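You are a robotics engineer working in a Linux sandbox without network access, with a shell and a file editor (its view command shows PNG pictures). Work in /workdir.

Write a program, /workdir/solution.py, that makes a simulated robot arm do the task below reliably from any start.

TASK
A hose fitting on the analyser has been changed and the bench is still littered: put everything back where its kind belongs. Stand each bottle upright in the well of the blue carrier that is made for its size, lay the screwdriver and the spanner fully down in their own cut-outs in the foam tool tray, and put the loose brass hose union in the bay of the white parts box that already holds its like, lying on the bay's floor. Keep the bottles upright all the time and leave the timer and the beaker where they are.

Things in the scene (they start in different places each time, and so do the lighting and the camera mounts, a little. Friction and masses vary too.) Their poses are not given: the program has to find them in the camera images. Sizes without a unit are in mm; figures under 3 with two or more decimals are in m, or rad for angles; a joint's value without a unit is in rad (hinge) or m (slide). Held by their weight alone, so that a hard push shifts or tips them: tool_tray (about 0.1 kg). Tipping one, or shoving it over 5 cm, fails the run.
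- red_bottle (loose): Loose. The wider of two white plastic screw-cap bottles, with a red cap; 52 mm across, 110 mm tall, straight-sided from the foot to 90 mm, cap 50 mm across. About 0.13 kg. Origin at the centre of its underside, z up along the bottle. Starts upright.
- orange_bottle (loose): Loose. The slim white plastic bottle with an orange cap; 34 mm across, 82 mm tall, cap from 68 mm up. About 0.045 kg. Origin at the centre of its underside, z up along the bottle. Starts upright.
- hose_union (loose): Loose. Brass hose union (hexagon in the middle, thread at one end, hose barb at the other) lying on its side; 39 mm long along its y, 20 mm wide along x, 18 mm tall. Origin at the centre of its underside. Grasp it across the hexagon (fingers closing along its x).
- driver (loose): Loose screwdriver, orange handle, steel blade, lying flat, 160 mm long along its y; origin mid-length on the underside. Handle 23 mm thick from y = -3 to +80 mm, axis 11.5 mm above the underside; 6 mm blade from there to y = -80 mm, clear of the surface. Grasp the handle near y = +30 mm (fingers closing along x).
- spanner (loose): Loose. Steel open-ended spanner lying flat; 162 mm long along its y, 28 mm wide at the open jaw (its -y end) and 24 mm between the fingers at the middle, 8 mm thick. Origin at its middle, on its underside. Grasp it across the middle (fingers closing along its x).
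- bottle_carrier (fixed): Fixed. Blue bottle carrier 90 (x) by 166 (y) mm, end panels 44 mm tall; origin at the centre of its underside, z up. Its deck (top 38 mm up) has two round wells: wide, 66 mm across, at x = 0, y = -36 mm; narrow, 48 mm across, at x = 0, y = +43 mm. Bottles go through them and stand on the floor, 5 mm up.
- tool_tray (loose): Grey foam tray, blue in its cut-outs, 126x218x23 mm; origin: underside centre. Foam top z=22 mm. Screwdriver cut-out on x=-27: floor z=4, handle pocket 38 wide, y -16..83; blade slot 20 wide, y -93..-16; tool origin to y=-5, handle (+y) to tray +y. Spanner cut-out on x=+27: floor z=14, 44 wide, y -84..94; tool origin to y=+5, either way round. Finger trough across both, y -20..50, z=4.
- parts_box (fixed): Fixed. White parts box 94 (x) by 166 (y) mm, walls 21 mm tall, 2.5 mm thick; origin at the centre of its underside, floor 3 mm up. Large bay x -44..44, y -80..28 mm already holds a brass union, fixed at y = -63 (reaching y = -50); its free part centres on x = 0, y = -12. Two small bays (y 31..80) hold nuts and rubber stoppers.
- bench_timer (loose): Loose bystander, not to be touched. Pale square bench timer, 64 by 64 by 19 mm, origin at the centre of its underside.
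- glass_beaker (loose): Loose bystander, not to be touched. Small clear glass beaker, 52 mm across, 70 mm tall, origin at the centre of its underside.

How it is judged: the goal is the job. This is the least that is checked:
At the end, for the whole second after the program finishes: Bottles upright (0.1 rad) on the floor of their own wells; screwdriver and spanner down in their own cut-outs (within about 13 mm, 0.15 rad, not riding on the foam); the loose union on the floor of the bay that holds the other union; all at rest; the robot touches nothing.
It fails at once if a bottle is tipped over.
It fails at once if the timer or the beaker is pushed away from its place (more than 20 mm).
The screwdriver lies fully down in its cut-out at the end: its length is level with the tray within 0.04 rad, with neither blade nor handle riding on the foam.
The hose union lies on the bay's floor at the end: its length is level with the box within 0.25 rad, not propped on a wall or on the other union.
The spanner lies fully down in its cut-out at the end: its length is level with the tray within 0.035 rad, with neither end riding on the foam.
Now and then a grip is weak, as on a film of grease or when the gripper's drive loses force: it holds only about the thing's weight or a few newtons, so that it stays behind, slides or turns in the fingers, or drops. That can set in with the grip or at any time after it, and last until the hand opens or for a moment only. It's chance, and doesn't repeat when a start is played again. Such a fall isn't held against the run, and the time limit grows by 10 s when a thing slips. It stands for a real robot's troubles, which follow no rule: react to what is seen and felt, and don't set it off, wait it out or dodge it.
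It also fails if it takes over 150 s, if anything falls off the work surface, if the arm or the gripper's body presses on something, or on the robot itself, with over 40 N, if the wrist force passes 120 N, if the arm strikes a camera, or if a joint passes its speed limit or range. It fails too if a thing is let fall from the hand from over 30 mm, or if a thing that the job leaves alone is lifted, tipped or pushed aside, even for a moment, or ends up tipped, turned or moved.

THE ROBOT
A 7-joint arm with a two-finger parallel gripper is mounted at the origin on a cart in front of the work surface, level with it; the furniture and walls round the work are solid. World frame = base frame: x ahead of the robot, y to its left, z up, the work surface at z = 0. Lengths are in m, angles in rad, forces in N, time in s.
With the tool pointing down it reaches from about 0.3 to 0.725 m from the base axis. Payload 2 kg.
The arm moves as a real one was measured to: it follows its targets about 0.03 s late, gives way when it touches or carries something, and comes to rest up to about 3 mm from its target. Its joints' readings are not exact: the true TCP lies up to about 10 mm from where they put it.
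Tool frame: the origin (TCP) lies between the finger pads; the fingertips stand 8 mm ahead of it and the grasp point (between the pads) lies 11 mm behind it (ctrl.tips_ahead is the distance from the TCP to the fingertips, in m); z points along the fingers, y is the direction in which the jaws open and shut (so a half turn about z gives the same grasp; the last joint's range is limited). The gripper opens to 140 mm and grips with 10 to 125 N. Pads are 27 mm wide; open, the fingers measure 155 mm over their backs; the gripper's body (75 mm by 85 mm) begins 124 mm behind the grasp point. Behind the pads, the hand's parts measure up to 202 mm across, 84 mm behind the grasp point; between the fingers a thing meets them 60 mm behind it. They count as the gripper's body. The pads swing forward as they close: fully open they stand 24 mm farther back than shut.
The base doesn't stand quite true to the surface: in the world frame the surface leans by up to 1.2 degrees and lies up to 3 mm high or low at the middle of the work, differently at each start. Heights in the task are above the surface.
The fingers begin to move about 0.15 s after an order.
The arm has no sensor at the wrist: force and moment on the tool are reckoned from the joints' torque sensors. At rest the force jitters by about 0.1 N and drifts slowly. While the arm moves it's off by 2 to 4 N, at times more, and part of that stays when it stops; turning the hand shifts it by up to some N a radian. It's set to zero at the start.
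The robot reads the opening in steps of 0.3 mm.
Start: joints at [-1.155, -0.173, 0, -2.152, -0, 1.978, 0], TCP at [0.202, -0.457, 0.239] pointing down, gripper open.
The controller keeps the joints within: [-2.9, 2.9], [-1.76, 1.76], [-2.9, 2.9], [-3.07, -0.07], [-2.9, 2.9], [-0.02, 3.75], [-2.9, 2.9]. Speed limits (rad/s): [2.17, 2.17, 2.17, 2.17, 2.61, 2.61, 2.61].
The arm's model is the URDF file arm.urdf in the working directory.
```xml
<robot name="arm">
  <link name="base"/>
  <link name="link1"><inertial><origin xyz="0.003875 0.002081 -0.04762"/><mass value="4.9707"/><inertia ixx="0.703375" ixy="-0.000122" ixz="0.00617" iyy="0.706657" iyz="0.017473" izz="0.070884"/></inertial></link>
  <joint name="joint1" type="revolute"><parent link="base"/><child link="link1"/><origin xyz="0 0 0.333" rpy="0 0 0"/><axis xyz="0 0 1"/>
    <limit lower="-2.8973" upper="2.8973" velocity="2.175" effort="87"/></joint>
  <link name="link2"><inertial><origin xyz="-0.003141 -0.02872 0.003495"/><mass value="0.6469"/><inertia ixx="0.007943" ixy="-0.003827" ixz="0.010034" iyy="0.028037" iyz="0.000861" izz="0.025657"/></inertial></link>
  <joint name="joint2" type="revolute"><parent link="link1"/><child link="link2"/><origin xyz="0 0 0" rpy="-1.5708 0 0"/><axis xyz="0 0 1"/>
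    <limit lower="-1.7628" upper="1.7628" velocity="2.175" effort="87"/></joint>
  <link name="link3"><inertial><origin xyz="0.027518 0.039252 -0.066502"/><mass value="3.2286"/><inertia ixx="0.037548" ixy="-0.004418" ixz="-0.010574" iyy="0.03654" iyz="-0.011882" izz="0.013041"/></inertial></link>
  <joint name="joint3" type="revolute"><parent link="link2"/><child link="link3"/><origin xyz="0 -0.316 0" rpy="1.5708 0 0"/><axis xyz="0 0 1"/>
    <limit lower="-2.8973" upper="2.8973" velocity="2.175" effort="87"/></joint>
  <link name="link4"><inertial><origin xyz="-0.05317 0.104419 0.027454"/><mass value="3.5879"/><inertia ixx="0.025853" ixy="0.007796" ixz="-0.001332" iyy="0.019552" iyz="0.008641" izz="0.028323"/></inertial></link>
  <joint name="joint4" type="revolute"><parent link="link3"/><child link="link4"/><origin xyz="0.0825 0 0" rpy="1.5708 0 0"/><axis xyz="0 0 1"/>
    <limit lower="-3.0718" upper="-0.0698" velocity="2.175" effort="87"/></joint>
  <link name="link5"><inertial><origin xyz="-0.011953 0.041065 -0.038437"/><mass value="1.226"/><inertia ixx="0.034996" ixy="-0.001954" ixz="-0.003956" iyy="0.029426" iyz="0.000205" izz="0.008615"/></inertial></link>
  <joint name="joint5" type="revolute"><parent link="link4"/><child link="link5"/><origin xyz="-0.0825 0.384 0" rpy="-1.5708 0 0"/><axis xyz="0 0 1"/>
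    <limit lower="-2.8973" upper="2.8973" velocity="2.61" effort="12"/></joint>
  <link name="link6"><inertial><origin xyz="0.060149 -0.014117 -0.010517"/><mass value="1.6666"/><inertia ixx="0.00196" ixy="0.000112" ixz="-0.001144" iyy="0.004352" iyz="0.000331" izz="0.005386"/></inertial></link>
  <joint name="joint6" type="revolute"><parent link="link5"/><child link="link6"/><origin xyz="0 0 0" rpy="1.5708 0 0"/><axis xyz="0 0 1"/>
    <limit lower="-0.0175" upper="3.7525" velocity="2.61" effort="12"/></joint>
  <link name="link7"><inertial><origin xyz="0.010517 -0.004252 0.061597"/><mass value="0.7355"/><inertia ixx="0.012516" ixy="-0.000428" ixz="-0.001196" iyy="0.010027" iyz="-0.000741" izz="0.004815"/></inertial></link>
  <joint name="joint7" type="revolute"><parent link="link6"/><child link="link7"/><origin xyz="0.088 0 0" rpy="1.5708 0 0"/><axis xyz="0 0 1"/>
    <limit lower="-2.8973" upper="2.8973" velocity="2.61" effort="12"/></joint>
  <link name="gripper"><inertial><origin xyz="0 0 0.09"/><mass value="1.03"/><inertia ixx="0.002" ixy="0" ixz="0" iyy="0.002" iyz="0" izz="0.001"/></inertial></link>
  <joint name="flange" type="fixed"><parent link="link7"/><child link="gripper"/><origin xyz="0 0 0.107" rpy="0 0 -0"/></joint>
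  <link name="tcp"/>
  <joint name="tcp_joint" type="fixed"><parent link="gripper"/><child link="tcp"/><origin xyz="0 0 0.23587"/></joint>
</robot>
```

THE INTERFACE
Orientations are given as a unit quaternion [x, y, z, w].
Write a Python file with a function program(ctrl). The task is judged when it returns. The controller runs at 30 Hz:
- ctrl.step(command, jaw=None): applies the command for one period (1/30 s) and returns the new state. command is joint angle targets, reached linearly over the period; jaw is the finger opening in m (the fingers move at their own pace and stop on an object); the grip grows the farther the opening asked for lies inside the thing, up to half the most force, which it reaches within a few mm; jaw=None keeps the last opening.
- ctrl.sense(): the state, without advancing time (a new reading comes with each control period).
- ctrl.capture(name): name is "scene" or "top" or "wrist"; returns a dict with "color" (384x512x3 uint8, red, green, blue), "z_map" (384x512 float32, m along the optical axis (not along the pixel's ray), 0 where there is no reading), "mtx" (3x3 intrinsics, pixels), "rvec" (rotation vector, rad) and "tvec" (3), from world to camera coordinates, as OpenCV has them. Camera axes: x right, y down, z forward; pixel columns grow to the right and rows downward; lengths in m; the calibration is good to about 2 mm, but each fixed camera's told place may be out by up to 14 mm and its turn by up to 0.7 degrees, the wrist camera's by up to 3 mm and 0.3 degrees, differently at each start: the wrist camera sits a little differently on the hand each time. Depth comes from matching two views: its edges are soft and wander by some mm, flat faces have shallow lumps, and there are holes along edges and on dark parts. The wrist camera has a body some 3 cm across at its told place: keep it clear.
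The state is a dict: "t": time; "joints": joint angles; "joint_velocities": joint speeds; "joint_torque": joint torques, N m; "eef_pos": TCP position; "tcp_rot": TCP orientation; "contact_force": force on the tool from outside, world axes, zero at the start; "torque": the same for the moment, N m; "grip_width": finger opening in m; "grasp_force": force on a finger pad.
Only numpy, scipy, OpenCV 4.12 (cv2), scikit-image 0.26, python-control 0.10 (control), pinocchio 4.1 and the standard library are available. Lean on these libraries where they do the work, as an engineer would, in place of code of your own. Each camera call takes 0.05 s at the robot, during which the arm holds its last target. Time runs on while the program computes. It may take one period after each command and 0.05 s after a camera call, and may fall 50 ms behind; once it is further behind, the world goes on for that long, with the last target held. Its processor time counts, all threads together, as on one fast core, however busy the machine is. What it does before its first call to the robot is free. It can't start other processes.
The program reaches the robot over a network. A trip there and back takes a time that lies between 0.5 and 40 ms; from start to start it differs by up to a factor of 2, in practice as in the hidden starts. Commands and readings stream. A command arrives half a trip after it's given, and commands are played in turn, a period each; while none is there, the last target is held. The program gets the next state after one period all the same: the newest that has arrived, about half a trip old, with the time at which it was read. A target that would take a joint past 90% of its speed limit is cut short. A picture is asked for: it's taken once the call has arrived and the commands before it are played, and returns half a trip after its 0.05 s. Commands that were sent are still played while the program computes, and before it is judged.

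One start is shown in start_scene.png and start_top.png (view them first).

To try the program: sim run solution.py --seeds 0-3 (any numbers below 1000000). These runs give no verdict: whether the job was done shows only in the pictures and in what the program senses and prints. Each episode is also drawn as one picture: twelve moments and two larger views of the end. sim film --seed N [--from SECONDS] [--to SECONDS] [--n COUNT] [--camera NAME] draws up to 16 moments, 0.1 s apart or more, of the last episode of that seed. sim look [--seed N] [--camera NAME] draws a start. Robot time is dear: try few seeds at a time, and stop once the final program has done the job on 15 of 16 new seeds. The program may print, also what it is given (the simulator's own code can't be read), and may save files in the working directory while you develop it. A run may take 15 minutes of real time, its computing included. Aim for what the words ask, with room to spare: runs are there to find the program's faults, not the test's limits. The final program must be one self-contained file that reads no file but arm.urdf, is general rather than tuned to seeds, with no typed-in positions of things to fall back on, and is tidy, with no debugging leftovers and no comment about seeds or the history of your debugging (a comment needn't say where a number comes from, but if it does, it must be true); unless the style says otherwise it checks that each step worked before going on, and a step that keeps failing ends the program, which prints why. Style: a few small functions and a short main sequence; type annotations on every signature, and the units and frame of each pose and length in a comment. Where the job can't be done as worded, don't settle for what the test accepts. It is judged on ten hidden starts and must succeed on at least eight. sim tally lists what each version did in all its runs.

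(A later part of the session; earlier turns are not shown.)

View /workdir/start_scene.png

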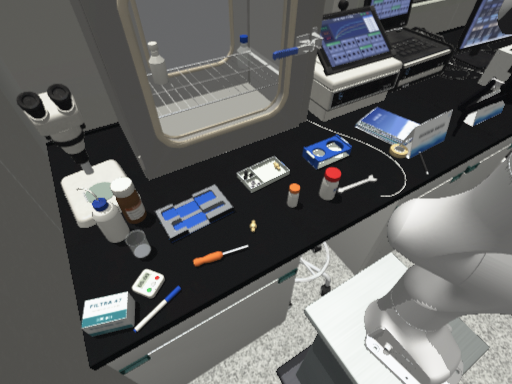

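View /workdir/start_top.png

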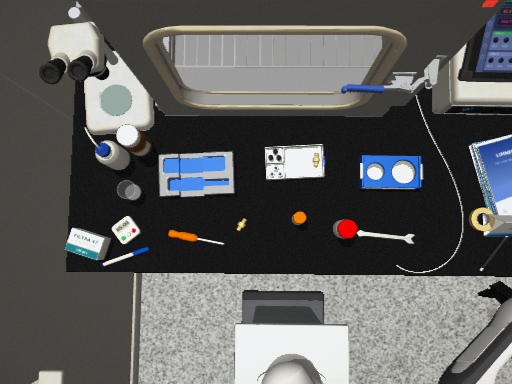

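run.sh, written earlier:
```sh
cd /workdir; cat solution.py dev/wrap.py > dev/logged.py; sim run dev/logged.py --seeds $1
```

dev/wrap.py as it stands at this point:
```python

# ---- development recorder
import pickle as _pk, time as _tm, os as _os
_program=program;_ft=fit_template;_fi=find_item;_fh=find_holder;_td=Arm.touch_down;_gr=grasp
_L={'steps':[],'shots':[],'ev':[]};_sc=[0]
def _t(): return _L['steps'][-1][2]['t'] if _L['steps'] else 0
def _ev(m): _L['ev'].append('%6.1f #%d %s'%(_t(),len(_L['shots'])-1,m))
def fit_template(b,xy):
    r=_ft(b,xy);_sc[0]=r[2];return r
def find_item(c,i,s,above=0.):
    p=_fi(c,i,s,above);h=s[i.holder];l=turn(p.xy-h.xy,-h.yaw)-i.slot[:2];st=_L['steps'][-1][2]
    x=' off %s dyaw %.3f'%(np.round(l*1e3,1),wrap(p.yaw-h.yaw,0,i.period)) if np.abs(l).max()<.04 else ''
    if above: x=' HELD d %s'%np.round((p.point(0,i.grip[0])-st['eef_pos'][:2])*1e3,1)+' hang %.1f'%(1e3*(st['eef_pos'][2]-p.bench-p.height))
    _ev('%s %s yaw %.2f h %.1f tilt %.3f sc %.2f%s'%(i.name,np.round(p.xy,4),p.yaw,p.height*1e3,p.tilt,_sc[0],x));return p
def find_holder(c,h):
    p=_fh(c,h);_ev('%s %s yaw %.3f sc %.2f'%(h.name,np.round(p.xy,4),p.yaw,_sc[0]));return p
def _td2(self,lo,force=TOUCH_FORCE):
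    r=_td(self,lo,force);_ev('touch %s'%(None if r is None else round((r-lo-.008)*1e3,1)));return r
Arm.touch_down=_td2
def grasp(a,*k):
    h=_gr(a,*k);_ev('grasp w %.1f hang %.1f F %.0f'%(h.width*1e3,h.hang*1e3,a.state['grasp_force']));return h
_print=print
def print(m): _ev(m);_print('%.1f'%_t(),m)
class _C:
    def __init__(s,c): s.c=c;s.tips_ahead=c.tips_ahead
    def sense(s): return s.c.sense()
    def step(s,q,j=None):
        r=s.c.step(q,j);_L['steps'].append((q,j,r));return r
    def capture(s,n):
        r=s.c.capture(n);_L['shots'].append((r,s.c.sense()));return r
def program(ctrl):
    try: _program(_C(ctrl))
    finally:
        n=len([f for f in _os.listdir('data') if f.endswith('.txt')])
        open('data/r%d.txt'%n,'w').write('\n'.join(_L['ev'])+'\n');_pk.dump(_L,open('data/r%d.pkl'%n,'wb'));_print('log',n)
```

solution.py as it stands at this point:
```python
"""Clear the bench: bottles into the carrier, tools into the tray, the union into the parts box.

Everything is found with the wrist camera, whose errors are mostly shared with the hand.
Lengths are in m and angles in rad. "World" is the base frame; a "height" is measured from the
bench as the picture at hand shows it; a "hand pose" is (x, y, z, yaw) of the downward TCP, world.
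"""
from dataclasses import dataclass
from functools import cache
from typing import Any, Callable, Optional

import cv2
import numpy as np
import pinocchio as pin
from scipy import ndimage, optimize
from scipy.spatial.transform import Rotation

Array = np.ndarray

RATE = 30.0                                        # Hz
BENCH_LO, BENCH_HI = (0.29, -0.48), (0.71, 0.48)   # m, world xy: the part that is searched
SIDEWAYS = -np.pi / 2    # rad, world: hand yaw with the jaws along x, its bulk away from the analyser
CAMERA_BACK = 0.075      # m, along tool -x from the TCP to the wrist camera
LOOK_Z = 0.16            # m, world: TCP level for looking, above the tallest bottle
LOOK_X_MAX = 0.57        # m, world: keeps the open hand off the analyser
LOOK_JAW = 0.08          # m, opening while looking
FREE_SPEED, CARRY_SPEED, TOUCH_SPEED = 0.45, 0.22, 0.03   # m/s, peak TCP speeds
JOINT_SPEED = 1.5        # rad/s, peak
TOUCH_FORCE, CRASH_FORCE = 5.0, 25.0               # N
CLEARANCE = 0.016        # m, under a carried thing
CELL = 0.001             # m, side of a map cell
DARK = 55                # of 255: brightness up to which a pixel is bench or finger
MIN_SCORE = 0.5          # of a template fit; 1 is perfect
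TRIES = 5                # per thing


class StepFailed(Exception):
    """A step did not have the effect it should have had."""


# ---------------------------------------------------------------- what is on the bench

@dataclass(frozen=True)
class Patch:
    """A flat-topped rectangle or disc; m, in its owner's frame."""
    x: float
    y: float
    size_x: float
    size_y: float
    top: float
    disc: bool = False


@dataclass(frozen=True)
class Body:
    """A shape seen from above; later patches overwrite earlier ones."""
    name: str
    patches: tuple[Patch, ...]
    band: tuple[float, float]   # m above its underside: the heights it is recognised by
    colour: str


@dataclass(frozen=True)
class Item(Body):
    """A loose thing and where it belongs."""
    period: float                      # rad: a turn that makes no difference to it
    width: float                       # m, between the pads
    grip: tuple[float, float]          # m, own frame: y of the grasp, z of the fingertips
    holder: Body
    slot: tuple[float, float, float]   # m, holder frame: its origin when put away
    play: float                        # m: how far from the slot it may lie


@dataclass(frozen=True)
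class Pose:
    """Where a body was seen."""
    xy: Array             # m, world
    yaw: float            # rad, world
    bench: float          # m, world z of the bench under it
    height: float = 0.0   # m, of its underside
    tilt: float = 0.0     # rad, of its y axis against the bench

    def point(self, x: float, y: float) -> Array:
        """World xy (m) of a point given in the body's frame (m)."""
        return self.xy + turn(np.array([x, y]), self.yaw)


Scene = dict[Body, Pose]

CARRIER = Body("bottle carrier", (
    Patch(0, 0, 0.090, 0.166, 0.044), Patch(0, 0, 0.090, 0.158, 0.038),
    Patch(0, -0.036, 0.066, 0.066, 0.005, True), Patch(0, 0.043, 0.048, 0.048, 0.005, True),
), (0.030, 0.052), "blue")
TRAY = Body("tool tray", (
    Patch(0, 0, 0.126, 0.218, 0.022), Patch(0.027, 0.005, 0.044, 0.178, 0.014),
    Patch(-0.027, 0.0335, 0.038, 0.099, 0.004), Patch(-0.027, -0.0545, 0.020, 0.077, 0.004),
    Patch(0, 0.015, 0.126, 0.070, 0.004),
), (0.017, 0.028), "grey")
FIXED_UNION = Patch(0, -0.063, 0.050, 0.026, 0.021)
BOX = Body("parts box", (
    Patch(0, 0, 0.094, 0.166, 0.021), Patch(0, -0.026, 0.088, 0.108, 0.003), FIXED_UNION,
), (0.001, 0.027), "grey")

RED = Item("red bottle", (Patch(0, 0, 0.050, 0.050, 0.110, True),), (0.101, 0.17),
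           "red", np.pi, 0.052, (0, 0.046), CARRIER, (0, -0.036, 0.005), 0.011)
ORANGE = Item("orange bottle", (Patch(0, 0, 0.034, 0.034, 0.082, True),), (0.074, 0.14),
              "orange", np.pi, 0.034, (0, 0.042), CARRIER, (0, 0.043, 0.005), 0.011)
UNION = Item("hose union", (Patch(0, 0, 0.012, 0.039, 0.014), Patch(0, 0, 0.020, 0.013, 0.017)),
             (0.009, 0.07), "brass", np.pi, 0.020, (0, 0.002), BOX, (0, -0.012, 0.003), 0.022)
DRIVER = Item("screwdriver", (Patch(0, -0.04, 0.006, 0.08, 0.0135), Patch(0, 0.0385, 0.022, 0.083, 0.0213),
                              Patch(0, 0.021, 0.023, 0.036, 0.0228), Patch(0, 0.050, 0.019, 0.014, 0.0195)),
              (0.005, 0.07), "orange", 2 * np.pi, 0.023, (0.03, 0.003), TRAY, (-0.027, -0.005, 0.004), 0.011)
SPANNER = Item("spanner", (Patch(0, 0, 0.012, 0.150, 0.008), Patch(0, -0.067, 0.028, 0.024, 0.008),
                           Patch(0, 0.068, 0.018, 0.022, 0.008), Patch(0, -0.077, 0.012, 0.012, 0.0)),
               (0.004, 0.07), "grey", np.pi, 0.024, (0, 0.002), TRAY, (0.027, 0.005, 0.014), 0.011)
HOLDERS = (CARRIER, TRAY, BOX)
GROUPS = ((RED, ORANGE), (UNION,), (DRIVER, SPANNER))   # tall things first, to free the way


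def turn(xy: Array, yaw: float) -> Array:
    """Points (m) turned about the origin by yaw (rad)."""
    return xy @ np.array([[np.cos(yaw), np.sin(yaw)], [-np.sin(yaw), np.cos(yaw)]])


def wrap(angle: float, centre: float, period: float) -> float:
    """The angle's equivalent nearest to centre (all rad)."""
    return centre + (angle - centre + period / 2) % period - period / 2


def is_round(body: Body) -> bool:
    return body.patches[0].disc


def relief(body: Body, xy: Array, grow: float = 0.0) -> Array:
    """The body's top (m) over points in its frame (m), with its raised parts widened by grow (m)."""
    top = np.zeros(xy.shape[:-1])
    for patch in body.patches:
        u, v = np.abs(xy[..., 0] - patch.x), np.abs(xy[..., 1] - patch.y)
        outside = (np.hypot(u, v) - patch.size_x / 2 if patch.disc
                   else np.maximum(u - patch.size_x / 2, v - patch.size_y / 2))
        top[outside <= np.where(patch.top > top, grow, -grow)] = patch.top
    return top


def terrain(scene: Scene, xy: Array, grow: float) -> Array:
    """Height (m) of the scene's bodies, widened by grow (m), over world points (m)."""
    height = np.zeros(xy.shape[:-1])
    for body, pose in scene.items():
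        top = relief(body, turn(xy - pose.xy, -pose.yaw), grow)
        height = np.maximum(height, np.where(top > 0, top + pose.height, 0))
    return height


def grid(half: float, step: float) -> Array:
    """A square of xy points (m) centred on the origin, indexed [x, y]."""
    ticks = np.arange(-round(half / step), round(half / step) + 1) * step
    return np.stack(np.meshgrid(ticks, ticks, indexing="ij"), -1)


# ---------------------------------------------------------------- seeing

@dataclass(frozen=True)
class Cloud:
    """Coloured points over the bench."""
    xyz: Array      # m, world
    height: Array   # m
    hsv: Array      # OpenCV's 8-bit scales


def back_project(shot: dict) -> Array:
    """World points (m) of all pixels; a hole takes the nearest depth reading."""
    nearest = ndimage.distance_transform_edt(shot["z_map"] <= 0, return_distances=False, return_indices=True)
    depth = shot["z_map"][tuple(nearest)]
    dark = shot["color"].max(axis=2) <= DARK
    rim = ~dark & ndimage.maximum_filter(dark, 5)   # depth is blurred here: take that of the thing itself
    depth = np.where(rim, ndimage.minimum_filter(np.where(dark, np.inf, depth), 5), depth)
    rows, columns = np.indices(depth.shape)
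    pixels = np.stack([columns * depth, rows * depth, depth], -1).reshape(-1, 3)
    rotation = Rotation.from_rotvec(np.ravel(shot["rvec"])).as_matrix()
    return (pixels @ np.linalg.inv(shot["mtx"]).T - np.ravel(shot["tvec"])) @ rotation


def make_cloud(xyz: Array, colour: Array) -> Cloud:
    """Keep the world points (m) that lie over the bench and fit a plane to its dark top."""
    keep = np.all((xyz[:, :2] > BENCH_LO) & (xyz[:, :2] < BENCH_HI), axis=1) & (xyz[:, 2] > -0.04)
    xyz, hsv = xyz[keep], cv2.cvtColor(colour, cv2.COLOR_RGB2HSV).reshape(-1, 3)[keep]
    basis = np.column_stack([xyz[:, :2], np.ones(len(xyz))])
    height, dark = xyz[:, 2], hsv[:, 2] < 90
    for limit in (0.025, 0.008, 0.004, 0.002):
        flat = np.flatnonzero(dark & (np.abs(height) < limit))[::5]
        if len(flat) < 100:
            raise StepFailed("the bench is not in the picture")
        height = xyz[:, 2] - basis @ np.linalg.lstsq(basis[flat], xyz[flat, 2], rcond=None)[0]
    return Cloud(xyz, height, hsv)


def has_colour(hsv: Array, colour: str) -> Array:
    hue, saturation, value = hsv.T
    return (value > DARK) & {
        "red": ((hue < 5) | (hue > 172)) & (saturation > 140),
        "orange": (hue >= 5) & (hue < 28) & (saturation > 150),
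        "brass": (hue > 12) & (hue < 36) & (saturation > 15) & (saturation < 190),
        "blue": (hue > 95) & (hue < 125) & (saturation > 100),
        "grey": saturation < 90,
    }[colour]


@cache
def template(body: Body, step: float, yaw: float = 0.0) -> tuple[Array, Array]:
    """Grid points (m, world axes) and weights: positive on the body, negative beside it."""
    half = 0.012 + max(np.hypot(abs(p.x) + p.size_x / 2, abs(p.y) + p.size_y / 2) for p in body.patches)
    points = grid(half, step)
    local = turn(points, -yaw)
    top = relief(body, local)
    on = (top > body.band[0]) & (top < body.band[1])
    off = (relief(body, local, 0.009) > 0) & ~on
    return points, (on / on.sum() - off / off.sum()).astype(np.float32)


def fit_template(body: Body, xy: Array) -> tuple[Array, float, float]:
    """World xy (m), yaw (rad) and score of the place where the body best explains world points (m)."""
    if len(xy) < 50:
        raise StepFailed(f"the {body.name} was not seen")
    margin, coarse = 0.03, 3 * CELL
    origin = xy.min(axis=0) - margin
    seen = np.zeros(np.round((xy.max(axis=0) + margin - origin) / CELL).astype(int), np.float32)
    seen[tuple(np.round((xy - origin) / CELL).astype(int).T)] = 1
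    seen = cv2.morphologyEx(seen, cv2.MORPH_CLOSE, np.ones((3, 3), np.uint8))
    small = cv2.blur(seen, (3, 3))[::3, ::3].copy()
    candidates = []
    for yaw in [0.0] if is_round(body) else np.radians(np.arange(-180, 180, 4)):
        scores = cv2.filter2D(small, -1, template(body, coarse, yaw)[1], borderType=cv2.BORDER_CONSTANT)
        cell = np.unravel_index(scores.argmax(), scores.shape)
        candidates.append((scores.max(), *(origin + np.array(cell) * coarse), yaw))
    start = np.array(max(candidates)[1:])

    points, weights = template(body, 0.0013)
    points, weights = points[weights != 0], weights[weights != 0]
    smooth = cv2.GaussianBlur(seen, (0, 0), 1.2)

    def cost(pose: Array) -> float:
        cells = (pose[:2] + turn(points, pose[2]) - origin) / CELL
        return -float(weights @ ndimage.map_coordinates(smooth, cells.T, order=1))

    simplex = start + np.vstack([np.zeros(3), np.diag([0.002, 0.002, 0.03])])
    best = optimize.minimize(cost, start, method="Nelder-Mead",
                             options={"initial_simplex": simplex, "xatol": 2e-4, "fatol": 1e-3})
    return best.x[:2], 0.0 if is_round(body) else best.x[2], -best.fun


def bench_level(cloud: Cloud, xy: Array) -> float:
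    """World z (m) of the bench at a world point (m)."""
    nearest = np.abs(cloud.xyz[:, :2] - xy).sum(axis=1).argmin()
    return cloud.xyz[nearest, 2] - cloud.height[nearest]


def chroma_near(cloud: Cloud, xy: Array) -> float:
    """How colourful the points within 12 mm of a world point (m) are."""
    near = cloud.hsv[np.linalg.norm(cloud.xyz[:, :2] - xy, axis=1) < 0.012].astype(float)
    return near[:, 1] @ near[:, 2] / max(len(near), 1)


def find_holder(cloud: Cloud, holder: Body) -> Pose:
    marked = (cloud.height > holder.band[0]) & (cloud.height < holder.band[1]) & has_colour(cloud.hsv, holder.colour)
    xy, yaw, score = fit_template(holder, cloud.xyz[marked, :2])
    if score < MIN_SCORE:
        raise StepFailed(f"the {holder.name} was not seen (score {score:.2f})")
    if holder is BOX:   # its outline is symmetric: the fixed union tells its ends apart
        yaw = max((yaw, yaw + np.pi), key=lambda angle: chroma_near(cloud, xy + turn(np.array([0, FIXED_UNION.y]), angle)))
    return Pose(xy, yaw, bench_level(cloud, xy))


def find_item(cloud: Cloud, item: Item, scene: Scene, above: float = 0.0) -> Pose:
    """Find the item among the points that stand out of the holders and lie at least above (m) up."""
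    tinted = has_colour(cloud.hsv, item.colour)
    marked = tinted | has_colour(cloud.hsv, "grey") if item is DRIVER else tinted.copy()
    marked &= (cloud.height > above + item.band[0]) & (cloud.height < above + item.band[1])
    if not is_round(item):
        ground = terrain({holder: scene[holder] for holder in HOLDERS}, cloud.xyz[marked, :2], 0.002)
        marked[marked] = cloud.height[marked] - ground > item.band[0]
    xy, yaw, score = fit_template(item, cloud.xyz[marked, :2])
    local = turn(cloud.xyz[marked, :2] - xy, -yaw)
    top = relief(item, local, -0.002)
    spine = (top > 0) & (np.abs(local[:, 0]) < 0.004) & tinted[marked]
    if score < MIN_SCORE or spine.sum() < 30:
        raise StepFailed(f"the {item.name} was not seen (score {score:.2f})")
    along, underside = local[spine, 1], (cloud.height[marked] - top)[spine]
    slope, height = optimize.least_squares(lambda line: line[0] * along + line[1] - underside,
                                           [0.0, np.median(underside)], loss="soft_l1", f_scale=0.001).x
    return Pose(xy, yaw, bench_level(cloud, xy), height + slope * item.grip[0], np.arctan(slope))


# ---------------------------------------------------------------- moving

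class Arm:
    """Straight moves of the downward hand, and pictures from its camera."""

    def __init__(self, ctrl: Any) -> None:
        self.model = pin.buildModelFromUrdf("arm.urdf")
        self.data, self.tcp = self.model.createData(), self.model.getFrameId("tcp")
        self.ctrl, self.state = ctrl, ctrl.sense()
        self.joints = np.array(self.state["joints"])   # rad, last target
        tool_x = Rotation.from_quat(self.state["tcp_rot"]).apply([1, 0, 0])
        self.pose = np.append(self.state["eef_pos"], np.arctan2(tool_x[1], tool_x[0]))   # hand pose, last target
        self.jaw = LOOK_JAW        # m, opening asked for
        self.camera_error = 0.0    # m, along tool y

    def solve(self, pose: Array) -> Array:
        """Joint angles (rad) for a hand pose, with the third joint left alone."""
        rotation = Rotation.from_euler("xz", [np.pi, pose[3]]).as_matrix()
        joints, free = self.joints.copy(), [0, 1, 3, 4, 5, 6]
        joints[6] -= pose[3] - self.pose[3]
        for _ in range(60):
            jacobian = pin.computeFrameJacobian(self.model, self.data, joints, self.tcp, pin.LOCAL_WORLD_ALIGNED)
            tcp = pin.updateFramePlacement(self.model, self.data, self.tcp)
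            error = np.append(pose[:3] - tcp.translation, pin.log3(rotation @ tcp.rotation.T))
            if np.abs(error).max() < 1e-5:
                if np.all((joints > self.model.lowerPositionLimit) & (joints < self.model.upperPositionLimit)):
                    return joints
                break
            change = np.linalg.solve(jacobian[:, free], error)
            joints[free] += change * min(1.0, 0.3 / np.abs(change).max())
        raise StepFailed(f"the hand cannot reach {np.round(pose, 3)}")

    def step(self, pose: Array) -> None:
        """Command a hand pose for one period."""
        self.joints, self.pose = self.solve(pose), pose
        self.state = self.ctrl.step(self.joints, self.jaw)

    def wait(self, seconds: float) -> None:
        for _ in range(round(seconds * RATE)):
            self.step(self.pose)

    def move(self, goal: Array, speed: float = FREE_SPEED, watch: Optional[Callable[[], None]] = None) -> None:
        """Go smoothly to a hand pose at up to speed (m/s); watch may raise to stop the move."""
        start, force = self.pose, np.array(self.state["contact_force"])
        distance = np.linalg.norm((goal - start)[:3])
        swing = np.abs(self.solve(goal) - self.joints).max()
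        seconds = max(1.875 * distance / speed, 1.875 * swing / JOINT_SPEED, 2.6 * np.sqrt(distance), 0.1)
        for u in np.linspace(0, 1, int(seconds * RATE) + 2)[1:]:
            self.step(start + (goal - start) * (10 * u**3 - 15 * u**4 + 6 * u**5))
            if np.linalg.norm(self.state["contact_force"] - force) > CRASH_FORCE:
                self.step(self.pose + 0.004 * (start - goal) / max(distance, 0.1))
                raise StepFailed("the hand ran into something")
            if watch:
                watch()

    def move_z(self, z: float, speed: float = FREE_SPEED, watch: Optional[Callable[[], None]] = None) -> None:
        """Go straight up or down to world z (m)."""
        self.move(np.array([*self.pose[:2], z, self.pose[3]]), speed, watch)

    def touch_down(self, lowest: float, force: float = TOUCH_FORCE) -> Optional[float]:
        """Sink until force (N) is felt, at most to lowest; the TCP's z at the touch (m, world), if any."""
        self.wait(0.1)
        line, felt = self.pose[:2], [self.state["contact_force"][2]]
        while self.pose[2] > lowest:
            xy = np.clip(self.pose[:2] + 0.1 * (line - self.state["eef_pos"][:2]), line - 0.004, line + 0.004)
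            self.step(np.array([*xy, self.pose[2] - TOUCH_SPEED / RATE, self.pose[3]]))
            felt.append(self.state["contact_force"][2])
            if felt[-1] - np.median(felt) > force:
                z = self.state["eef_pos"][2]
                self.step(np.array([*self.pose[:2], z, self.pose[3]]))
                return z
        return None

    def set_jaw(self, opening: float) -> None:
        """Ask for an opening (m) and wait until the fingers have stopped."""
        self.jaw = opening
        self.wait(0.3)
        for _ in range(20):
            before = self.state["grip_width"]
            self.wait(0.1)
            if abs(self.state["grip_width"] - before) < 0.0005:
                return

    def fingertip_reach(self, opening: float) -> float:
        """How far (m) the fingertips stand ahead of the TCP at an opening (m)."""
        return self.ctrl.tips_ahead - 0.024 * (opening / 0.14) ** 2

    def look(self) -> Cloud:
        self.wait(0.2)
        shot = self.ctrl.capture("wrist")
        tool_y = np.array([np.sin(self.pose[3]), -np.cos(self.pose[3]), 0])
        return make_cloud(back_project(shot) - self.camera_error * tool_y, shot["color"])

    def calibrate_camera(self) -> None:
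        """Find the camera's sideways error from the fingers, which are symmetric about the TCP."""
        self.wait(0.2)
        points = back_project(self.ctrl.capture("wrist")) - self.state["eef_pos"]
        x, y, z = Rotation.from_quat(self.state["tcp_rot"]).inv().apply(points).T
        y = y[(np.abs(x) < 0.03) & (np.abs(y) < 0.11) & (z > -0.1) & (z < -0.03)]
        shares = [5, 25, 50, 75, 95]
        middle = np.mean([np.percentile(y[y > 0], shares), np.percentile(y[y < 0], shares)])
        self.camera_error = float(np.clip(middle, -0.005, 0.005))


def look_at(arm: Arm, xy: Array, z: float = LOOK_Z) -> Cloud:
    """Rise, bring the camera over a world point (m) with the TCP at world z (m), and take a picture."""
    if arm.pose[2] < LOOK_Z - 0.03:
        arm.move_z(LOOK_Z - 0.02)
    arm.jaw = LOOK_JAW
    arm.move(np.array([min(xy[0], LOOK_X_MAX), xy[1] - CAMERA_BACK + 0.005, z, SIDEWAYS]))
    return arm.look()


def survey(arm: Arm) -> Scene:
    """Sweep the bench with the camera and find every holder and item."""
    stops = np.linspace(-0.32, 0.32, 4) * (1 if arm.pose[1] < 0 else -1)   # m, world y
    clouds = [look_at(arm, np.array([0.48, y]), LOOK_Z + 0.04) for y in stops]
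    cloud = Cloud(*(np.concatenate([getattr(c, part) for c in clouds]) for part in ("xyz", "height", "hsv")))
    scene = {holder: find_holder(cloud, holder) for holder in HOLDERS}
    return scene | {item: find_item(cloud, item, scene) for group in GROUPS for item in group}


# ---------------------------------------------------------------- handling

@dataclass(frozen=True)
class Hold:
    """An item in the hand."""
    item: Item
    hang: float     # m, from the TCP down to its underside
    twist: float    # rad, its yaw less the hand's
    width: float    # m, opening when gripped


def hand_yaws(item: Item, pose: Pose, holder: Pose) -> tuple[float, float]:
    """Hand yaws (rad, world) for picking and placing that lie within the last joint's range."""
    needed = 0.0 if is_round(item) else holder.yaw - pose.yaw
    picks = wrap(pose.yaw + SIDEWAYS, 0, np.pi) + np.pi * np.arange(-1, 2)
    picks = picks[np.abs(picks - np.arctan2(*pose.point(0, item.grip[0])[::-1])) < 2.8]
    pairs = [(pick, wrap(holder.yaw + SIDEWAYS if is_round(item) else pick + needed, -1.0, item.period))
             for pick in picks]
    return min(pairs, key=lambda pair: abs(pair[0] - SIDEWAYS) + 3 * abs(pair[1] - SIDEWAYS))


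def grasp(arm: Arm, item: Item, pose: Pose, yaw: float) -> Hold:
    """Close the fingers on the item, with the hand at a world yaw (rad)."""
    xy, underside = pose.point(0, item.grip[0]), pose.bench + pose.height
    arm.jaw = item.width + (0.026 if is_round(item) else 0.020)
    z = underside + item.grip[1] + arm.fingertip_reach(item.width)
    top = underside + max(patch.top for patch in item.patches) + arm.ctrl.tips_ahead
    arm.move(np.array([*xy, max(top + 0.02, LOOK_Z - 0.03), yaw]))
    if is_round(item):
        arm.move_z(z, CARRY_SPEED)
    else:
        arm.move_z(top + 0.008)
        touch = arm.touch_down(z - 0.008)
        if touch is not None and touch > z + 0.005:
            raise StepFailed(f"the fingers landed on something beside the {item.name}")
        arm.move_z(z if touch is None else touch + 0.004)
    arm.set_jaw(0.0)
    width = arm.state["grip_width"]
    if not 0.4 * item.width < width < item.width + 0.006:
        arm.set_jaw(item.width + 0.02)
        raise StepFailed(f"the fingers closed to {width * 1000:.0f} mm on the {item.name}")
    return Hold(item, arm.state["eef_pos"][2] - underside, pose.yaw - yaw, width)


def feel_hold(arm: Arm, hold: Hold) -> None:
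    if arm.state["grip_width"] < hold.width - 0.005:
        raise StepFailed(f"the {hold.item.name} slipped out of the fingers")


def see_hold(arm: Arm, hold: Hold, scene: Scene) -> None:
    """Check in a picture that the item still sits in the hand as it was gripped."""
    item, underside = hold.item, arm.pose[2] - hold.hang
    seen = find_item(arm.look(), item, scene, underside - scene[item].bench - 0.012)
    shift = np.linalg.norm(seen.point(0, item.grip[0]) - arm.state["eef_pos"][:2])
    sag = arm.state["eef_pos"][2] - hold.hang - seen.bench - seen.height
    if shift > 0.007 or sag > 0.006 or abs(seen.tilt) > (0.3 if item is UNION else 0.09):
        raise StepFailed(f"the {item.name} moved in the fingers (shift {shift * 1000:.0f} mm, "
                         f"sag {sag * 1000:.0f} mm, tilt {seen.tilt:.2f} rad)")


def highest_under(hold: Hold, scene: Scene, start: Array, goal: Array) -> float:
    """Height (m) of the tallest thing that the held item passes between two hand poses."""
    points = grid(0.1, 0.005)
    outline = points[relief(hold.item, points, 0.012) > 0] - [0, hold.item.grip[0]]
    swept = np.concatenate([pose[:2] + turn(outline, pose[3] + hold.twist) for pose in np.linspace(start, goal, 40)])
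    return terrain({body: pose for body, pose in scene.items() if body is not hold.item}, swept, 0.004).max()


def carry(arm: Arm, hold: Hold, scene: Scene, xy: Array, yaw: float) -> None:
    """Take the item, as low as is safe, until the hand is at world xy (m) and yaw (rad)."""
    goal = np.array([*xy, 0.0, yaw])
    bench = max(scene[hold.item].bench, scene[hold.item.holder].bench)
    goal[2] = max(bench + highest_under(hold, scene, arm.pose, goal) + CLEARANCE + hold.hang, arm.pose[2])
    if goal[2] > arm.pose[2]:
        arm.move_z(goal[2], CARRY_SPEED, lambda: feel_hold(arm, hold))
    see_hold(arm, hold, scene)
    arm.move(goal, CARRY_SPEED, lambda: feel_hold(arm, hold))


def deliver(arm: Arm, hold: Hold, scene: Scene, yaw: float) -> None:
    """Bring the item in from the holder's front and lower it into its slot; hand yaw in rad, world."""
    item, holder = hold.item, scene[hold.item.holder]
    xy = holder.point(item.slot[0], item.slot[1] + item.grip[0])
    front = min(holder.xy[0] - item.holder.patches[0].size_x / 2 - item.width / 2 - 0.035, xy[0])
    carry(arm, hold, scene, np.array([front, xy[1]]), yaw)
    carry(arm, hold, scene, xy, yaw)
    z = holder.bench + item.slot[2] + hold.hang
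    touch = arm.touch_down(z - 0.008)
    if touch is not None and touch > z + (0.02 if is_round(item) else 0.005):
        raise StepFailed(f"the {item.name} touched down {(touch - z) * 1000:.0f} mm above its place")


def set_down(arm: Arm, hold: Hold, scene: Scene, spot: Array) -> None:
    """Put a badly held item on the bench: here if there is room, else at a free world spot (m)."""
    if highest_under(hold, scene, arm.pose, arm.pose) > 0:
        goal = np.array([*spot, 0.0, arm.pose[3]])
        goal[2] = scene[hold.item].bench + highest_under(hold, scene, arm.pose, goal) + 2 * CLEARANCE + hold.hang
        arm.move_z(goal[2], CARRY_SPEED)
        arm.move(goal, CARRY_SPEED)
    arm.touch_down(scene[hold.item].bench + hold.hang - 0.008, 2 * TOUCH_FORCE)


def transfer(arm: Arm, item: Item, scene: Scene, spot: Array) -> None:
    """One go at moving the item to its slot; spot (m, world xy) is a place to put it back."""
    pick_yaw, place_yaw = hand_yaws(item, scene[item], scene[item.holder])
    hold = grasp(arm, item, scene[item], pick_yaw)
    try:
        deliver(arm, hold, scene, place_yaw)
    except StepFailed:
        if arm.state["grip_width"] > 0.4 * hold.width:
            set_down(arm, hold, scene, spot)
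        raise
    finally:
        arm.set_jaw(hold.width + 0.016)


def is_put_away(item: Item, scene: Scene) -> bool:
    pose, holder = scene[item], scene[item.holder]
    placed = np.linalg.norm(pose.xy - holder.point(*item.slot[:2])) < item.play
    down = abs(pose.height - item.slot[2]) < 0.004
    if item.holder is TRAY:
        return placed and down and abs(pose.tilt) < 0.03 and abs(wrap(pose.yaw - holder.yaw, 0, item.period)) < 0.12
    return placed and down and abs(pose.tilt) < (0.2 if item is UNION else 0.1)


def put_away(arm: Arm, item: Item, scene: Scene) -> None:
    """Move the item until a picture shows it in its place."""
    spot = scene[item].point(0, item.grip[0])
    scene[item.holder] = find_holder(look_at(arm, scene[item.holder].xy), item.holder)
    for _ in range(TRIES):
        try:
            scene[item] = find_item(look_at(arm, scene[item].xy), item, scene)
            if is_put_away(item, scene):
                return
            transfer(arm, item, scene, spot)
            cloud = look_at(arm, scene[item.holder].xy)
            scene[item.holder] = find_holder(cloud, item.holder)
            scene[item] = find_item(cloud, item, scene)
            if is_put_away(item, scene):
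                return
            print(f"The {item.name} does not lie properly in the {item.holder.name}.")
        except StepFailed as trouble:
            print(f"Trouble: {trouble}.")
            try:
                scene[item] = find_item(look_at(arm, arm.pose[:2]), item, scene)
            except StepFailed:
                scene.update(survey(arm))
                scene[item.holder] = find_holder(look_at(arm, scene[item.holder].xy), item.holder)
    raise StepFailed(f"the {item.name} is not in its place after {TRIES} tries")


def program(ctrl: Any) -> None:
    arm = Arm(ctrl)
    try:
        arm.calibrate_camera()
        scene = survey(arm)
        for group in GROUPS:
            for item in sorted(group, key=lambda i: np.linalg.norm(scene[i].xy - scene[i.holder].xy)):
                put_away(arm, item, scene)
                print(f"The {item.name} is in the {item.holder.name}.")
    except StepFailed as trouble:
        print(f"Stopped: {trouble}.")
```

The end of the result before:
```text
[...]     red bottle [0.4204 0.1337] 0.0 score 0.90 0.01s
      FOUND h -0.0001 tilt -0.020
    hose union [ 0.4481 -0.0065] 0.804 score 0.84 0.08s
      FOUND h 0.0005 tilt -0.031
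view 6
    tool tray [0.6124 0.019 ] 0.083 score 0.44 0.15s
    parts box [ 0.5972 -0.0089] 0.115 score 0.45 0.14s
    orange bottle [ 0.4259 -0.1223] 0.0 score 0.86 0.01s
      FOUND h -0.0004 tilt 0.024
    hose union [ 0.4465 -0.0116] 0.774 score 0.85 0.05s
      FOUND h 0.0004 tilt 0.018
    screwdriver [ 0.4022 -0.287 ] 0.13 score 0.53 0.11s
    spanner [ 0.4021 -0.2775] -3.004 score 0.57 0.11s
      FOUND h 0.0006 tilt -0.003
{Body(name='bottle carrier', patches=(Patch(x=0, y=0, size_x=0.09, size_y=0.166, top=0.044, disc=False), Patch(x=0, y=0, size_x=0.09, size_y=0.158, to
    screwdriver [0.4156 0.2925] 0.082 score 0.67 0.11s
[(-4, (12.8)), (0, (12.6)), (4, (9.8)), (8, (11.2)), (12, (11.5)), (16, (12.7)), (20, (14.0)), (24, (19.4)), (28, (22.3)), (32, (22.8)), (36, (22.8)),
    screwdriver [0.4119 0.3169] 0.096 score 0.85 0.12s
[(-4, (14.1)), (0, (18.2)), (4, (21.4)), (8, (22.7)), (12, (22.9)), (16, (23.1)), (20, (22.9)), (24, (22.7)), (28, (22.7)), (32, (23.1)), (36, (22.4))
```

```bash
cd /workdir; python3 - <<'E'
s=open('solution.py').read()
def rep(a,b):
    global s
    assert s.count(a)==1,a
    s=s.replace(a,b)
rep('''def find_holder(cloud: Cloud, holder: Body) -> Pose:
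''','''def find_holder(cloud: Cloud, holder: Body, scene: Scene) -> Pose:
    """Find the holder among the points that do not belong to another one."""
''')
rep('''    xy, yaw, score = fit_template(holder,''','''    others = {other: scene[other] for other in HOLDERS if other in scene and other is not holder}
    marked[marked] = terrain(others, cloud.xyz[marked, :2], 0.002) == 0
    xy, yaw, score = fit_template(holder,''')
rep('''    scene = {holder: find_holder(cloud, holder) for holder in HOLDERS}
    return scene | {item: find_item(cloud, item, scene) for group in GROUPS for item in group}
''','''    scene: Scene = {}
    for body in HOLDERS + sum(GROUPS, ()):
        scene[body] = find(cloud, body, scene)
    return scene


def inspect(arm: Arm, body: Body, scene: Scene, xy: Array) -> Cloud:
    """Update the body's pose from straight above it, starting the search over a world point (m)."""
    for _ in range(3):
        cloud = look_at(arm, xy)
        scene[body] = find(cloud, body, scene)
        if np.linalg.norm(scene[body].xy - xy) < 0.02:
            break
        xy = scene[body].xy
    return cloud
''')
rep('''

# ---------------------------------------------------------------- moving''','''

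def find(cloud: Cloud, body: Body, scene: Scene) -> Pose:
    return find_item(cloud, body, scene) if isinstance(body, Item) else find_holder(cloud, body, scene)


# ---------------------------------------------------------------- moving''')
a=s.index("def put_away(");b=s.index("def program")
s=s[:a]+'''def find_again(arm: Arm, item: Item, scene: Scene) -> None:
    """Find an item that went astray: under the hand, or else anywhere on the bench."""
    try:
        inspect(arm, item, scene, arm.pose[:2])
    except StepFailed:
        scene.update(survey(arm))
        inspect(arm, item.holder, scene, scene[item.holder].xy)
        inspect(arm, item, scene, scene[item].xy)


def put_away(arm: Arm, item: Item, scene: Scene) -> None:
    """Move the item until a picture shows it in its place."""
    spot = scene[item].point(0, item.grip[0])
    inspect(arm, item, scene, scene[item].xy)
    for _ in range(TRIES):
        try:
            transfer(arm, item, scene, spot)
            scene[item] = find_item(inspect(arm, item.holder, scene, scene[item.holder].xy), item, scene)
            if not is_put_away(item, scene):
                raise StepFailed(f"the {item.name} does not lie properly in the {item.holder.name}")
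        except StepFailed as trouble:
            print(f"Trouble: {trouble}.")
            find_again(arm, item, scene)
        if is_put_away(item, scene):
            return
    raise StepFailed(f"the {item.name} is not in its place after {TRIES} tries")


'''+s[b:]
rep('''        for group in GROUPS:
''','''        for group in GROUPS:
            inspect(arm, group[0].holder, scene, scene[group[0].holder].xy)
''')
rep("MIN_SCORE = 0.5 ","MIN_SCORE = 0.45")
open('solution.py','w').write(s)
w=open('dev/wrap.py').read().replace("find_holder(c,h):","find_holder(c,h,s):").replace("_fh(c,h)","_fh(c,h,s)");open('dev/wrap.py','w').write(w)
E
bash dev/run.sh 0-1; cat data/r1.txt data/r2.txt
```

```text
seed 0: ran (84.46 s, 5.26 s of it while the program computed)
  peaks (forces smoothed over 0.04 s; joint_speed as a share of its limit): {'wrist_N': 9.4, 'joint_speed': 0.55}
  printed:
    22.2 The orange bottle is in the bottle carrier.
    36.4 The red bottle is in the bottle carrier.
    52.2 The hose union is in the parts box.
    68.3 The screwdriver is in the tool tray.
    82.7 The spanner is in the tool tray.
    log 2
seed 1: ran (44.72 s, 4.83 s of it while the program computed)
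  peaks (forces smoothed over 0.04 s; joint_speed as a share of its limit): {'wrist_N': 7.11, 'joint_speed': 0.47}
  printed:
    20.8 The red bottle is in the bottle carrier.
    31.7 Trouble: the orange bottle was not seen.
    43.3 Stopped: the orange bottle was not seen.
    log 1
seed 0 drawn, picture: /workdir/pics/film_5_0.png
seed 1 drawn, picture: /workdir/pics/film_5_1.png
2 run
   6.4 #4 bottle carrier [ 0.5982 -0.0059] yaw 0.122 sc 0.81
   6.4 #4 tool tray [ 0.5843 -0.294 ] yaw -0.027 sc 0.88
   6.4 #4 parts box [0.5764 0.3164] yaw 3.024 sc 0.49
   6.4 #4 red bottle [ 0.4451 -0.0116] yaw 0.00 h -0.0 tilt -0.020 sc 0.82
   6.4 #4 orange bottle [0.4471 0.1168] yaw 0.00 h -0.1 tilt 0.021 sc 0.83
   6.4 #4 hose union [ 0.4329 -0.1275] yaw 1.69 h 0.0 tilt 0.028 sc 0.80
   6.4 #4 screwdriver [ 0.3939 -0.3055] yaw 0.30 h -0.1 tilt 0.006 sc 0.75
   6.4 #4 spanner [0.3955 0.2765] yaw 0.17 h 0.7 tilt -0.001 sc 0.82
  10.3 #5 bottle carrier [ 0.5977 -0.0055] yaw 0.141 sc 0.68
  11.7 #6 red bottle [ 0.4431 -0.0116] yaw 0.00 h 0.1 tilt -0.031 sc 0.90
  13.7 #6 grasp w 48.6 hang 50.7 F 62
  14.2 #7 red bottle [ 0.4414 -0.01  ] yaw 0.00 h 15.1 tilt -0.028 sc 0.83 HELD d [0.  1.6] hang 50.2
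  15.7 #8 red bottle [ 0.4906 -0.0402] yaw 0.00 h 59.0 tilt -0.023 sc 0.81 HELD d [-0.1  1.2] hang 50.2
  18.8 #8 touch -0.7
  20.8 #9 bottle carrier [ 0.598  -0.0064] yaw 0.142 sc 0.54
  20.8 #9 red bottle [ 0.6041 -0.0416] yaw 0.00 h 4.9 tilt -0.025 sc 0.84 off [1.2 0.3] dyaw -0.142
  20.8 #9 The red bottle is in the bottle carrier.
  22.3 #10 orange bottle [0.445  0.1144] yaw 0.00 h -0.0 tilt 0.008 sc 0.86
  24.2 #10 grasp w 30.4 hang 48.4 F 61
  24.8 #11 orange bottle [0.4433 0.1158] yaw 0.00 h 15.2 tilt 0.024 sc 0.83 HELD d [-0.3  1.8] hang 48.4
  26.4 #12 orange bottle [0.4995 0.0373] yaw 0.00 h 59.2 tilt 0.039 sc 0.80 HELD d [-0.7  1.3] hang 48.4
  29.4 #12 touch -0.5
  31.7 #13 bottle carrier [ 0.598  -0.0059] yaw 0.143 sc 0.55
  31.7 #13 Trouble: the orange bottle was not seen.
  38.8 #18 bottle carrier [ 0.5985 -0.0057] yaw 0.119 sc 0.79
  38.8 #18 tool tray [ 0.5844 -0.294 ] yaw -0.030 sc 0.88
  38.8 #18 parts box [0.5762 0.3167] yaw 3.020 sc 0.50
  38.8 #18 red bottle [ 0.6043 -0.0402] yaw 0.00 h 4.8 tilt -0.030 sc 0.72 off [1.6 1.1] dyaw -0.119
  38.8 #18 orange bottle [0.5931 0.0387] yaw 0.00 h 4.7 tilt -0.025 sc 0.68 off [-0.1  1.7] dyaw -0.119
  38.8 #18 hose union [ 0.4332 -0.1279] yaw 1.69 h 0.2 tilt 0.019 sc 0.78
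  38.8 #18 screwdriver [ 0.3938 -0.3059] yaw 0.30 h -0.0 tilt 0.008 sc 0.75
  38.8 #18 spanner [0.3954 0.2764] yaw 0.17 h 0.6 tilt -0.002 sc 0.82
  42.3 #19 bottle carrier [ 0.598 -0.006] yaw 0.141 sc 0.55
  43.3 #20 Stopped: the orange bottle was not seen.
   6.4 #4 bottle carrier [ 0.5844 -0.2492] yaw -0.150 sc 0.81
   6.4 #4 tool tray [0.6116 0.0187] yaw 0.068 sc 0.86
   6.4 #4 parts box [0.5854 0.2549] yaw 6.147 sc 0.64
   6.4 #4 red bottle [0.4194 0.1342] yaw 0.00 h -0.1 tilt -0.014 sc 0.83
   6.4 #4 orange bottle [ 0.4249 -0.122 ] yaw 0.00 h -0.3 tilt -0.008 sc 0.81
   6.4 #4 hose union [ 0.4458 -0.0135] yaw 0.81 h 0.5 tilt 0.030 sc 0.64
   6.4 #4 screwdriver [0.412 0.316] yaw 0.09 h -0.1 tilt 0.003 sc 0.85
   6.4 #4 spanner [ 0.4008 -0.2953] yaw 0.16 h 0.7 tilt -0.003 sc 0.75
  11.1 #5 bottle carrier [ 0.5834 -0.2491] yaw -0.137 sc 0.85
  12.7 #6 orange bottle [ 0.424 -0.123] yaw 0.00 h -0.5 tilt -0.007 sc 0.89
  14.7 #6 grasp w 30.7 hang 48.3 F 61
  15.2 #7 orange bottle [ 0.4225 -0.1211] yaw 0.00 h 15.6 tilt -0.006 sc 0.85 HELD d [-0.   1.5] hang 47.7
  17.0 #8 orange bottle [ 0.486  -0.2049] yaw 0.00 h 59.3 tilt -0.006 sc 0.85 HELD d [0.4 1.6] hang 47.7
  20.0 #8 touch -0.3
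  22.2 #9 bottle carrier [ 0.5834 -0.2493] yaw -0.137 sc 0.85
  22.2 #9 orange bottle [ 0.5888 -0.2066] yaw 0.00 h 4.7 tilt -0.022 sc 0.88 off [-0.5  0. ] dyaw 0.137
  22.2 #9 The orange bottle is in the bottle carrier.
  24.4 #10 red bottle [0.4192 0.1336] yaw 0.00 h -0.1 tilt -0.005 sc 0.89
  26.3 #10 grasp w 48.6 hang 50.5 F 62
  27.0 #11 red bottle [0.4183 0.135 ] yaw 0.00 h 31.9 tilt -0.005 sc 0.86 HELD d [-0.   1.6] hang 50.5
  31.4 #12 red bottle [ 0.4768 -0.2826] yaw 0.00 h 61.2 tilt 0.011 sc 0.84 HELD d [0.3 1.6] hang 50.6
  34.5 #12 touch -0.2
  36.4 #13 bottle carrier [ 0.5832 -0.2497] yaw -0.138 sc 0.81
  36.4 #13 red bottle [ 0.5757 -0.2835] yaw 0.00 h 4.9 tilt -0.008 sc 0.90 off [-2.8  1.5] dyaw 0.138
  36.4 #13 The red bottle is in the bottle carrier.
  39.0 #14 parts box [0.586  0.2549] yaw 6.145 sc 0.78
  40.8 #15 hose union [ 0.4458 -0.0112] yaw 0.79 h 0.3 tilt 0.020 sc 0.87
  43.7 #15 touch -3.6
  44.3 #15 grasp w 14.8 hang 9.7 F 62
  44.9 #16 hose union [ 0.4441 -0.0099] yaw 0.80 h 19.3 tilt -0.004 sc 0.64 HELD d [-1.3  1.3] hang 10.1
  47.8 #17 hose union [0.4935 0.2451] yaw 3.01 h 36.5 tilt 0.026 sc 0.77 HELD d [0.3 2.4] hang 9.9
  50.0 #17 touch -0.3
  52.2 #18 parts box [0.5861 0.255 ] yaw 6.147 sc 0.75
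  52.2 #18 hose union [0.586  0.2442] yaw 2.98 h 3.3 tilt -0.014 sc 0.78 off [1.3 1.3] dyaw -0.024
  52.2 #18 The hose union is in the parts box.
  53.9 #19 tool tray [0.6122 0.0183] yaw 0.077 sc 0.78
  55.9 #20 screwdriver [0.4108 0.3167] yaw 0.10 h -0.1 tilt 0.012 sc 0.85
  59.0 #20 touch -4.5
  59.6 #20 grasp w 18.7 hang 9.6 F 64
  60.1 #21 screwdriver [0.4101 0.3184] yaw 0.10 h 15.1 tilt 0.001 sc 0.81 HELD d [-0.2  2.1] hang 10.4
  63.7 #22 screwdriver [0.5037 0.0124] yaw 0.08 h 39.9 tilt 0.013 sc 0.81 HELD d [-0.   1.2] hang 10.1
  66.0 #22 touch -0.3
  68.3 #23 tool tray [0.6123 0.0182] yaw 0.077 sc 0.76
  68.3 #23 screwdriver [0.5867 0.0111] yaw 0.09 h 3.9 tilt 0.012 sc 0.83 off [ 0.9 -0.1] dyaw 0.008
  68.3 #23 The screwdriver is in the tool tray.
  70.5 #24 spanner [ 0.399  -0.2954] yaw 0.14 h 0.7 tilt 0.002 sc 0.85
  73.0 #24 touch -3.9
  73.6 #24 grasp w 19.9 hang 9.3 F 64
  74.2 #25 spanner [ 0.3983 -0.292 ] yaw 0.14 h 18.9 tilt 0.000 sc 0.84 HELD d [-0.4  2.9] hang 9.3
  77.9 #26 spanner [0.5009 0.0274] yaw 0.08 h 41.5 tilt -0.013 sc 0.83 HELD d [-0.2  2.4] hang 9.4
  80.4 #26 touch 0.3
  82.7 #27 tool tray [0.6122 0.0181] yaw 0.076 sc 0.66
  82.7 #27 spanner [0.6398 0.0258] yaw 0.08 h 14.4 tilt 0.002 sc 0.81 off [1.1 0.6] dyaw -0.000
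  82.7 #27 The spanner is in the tool tray.
```

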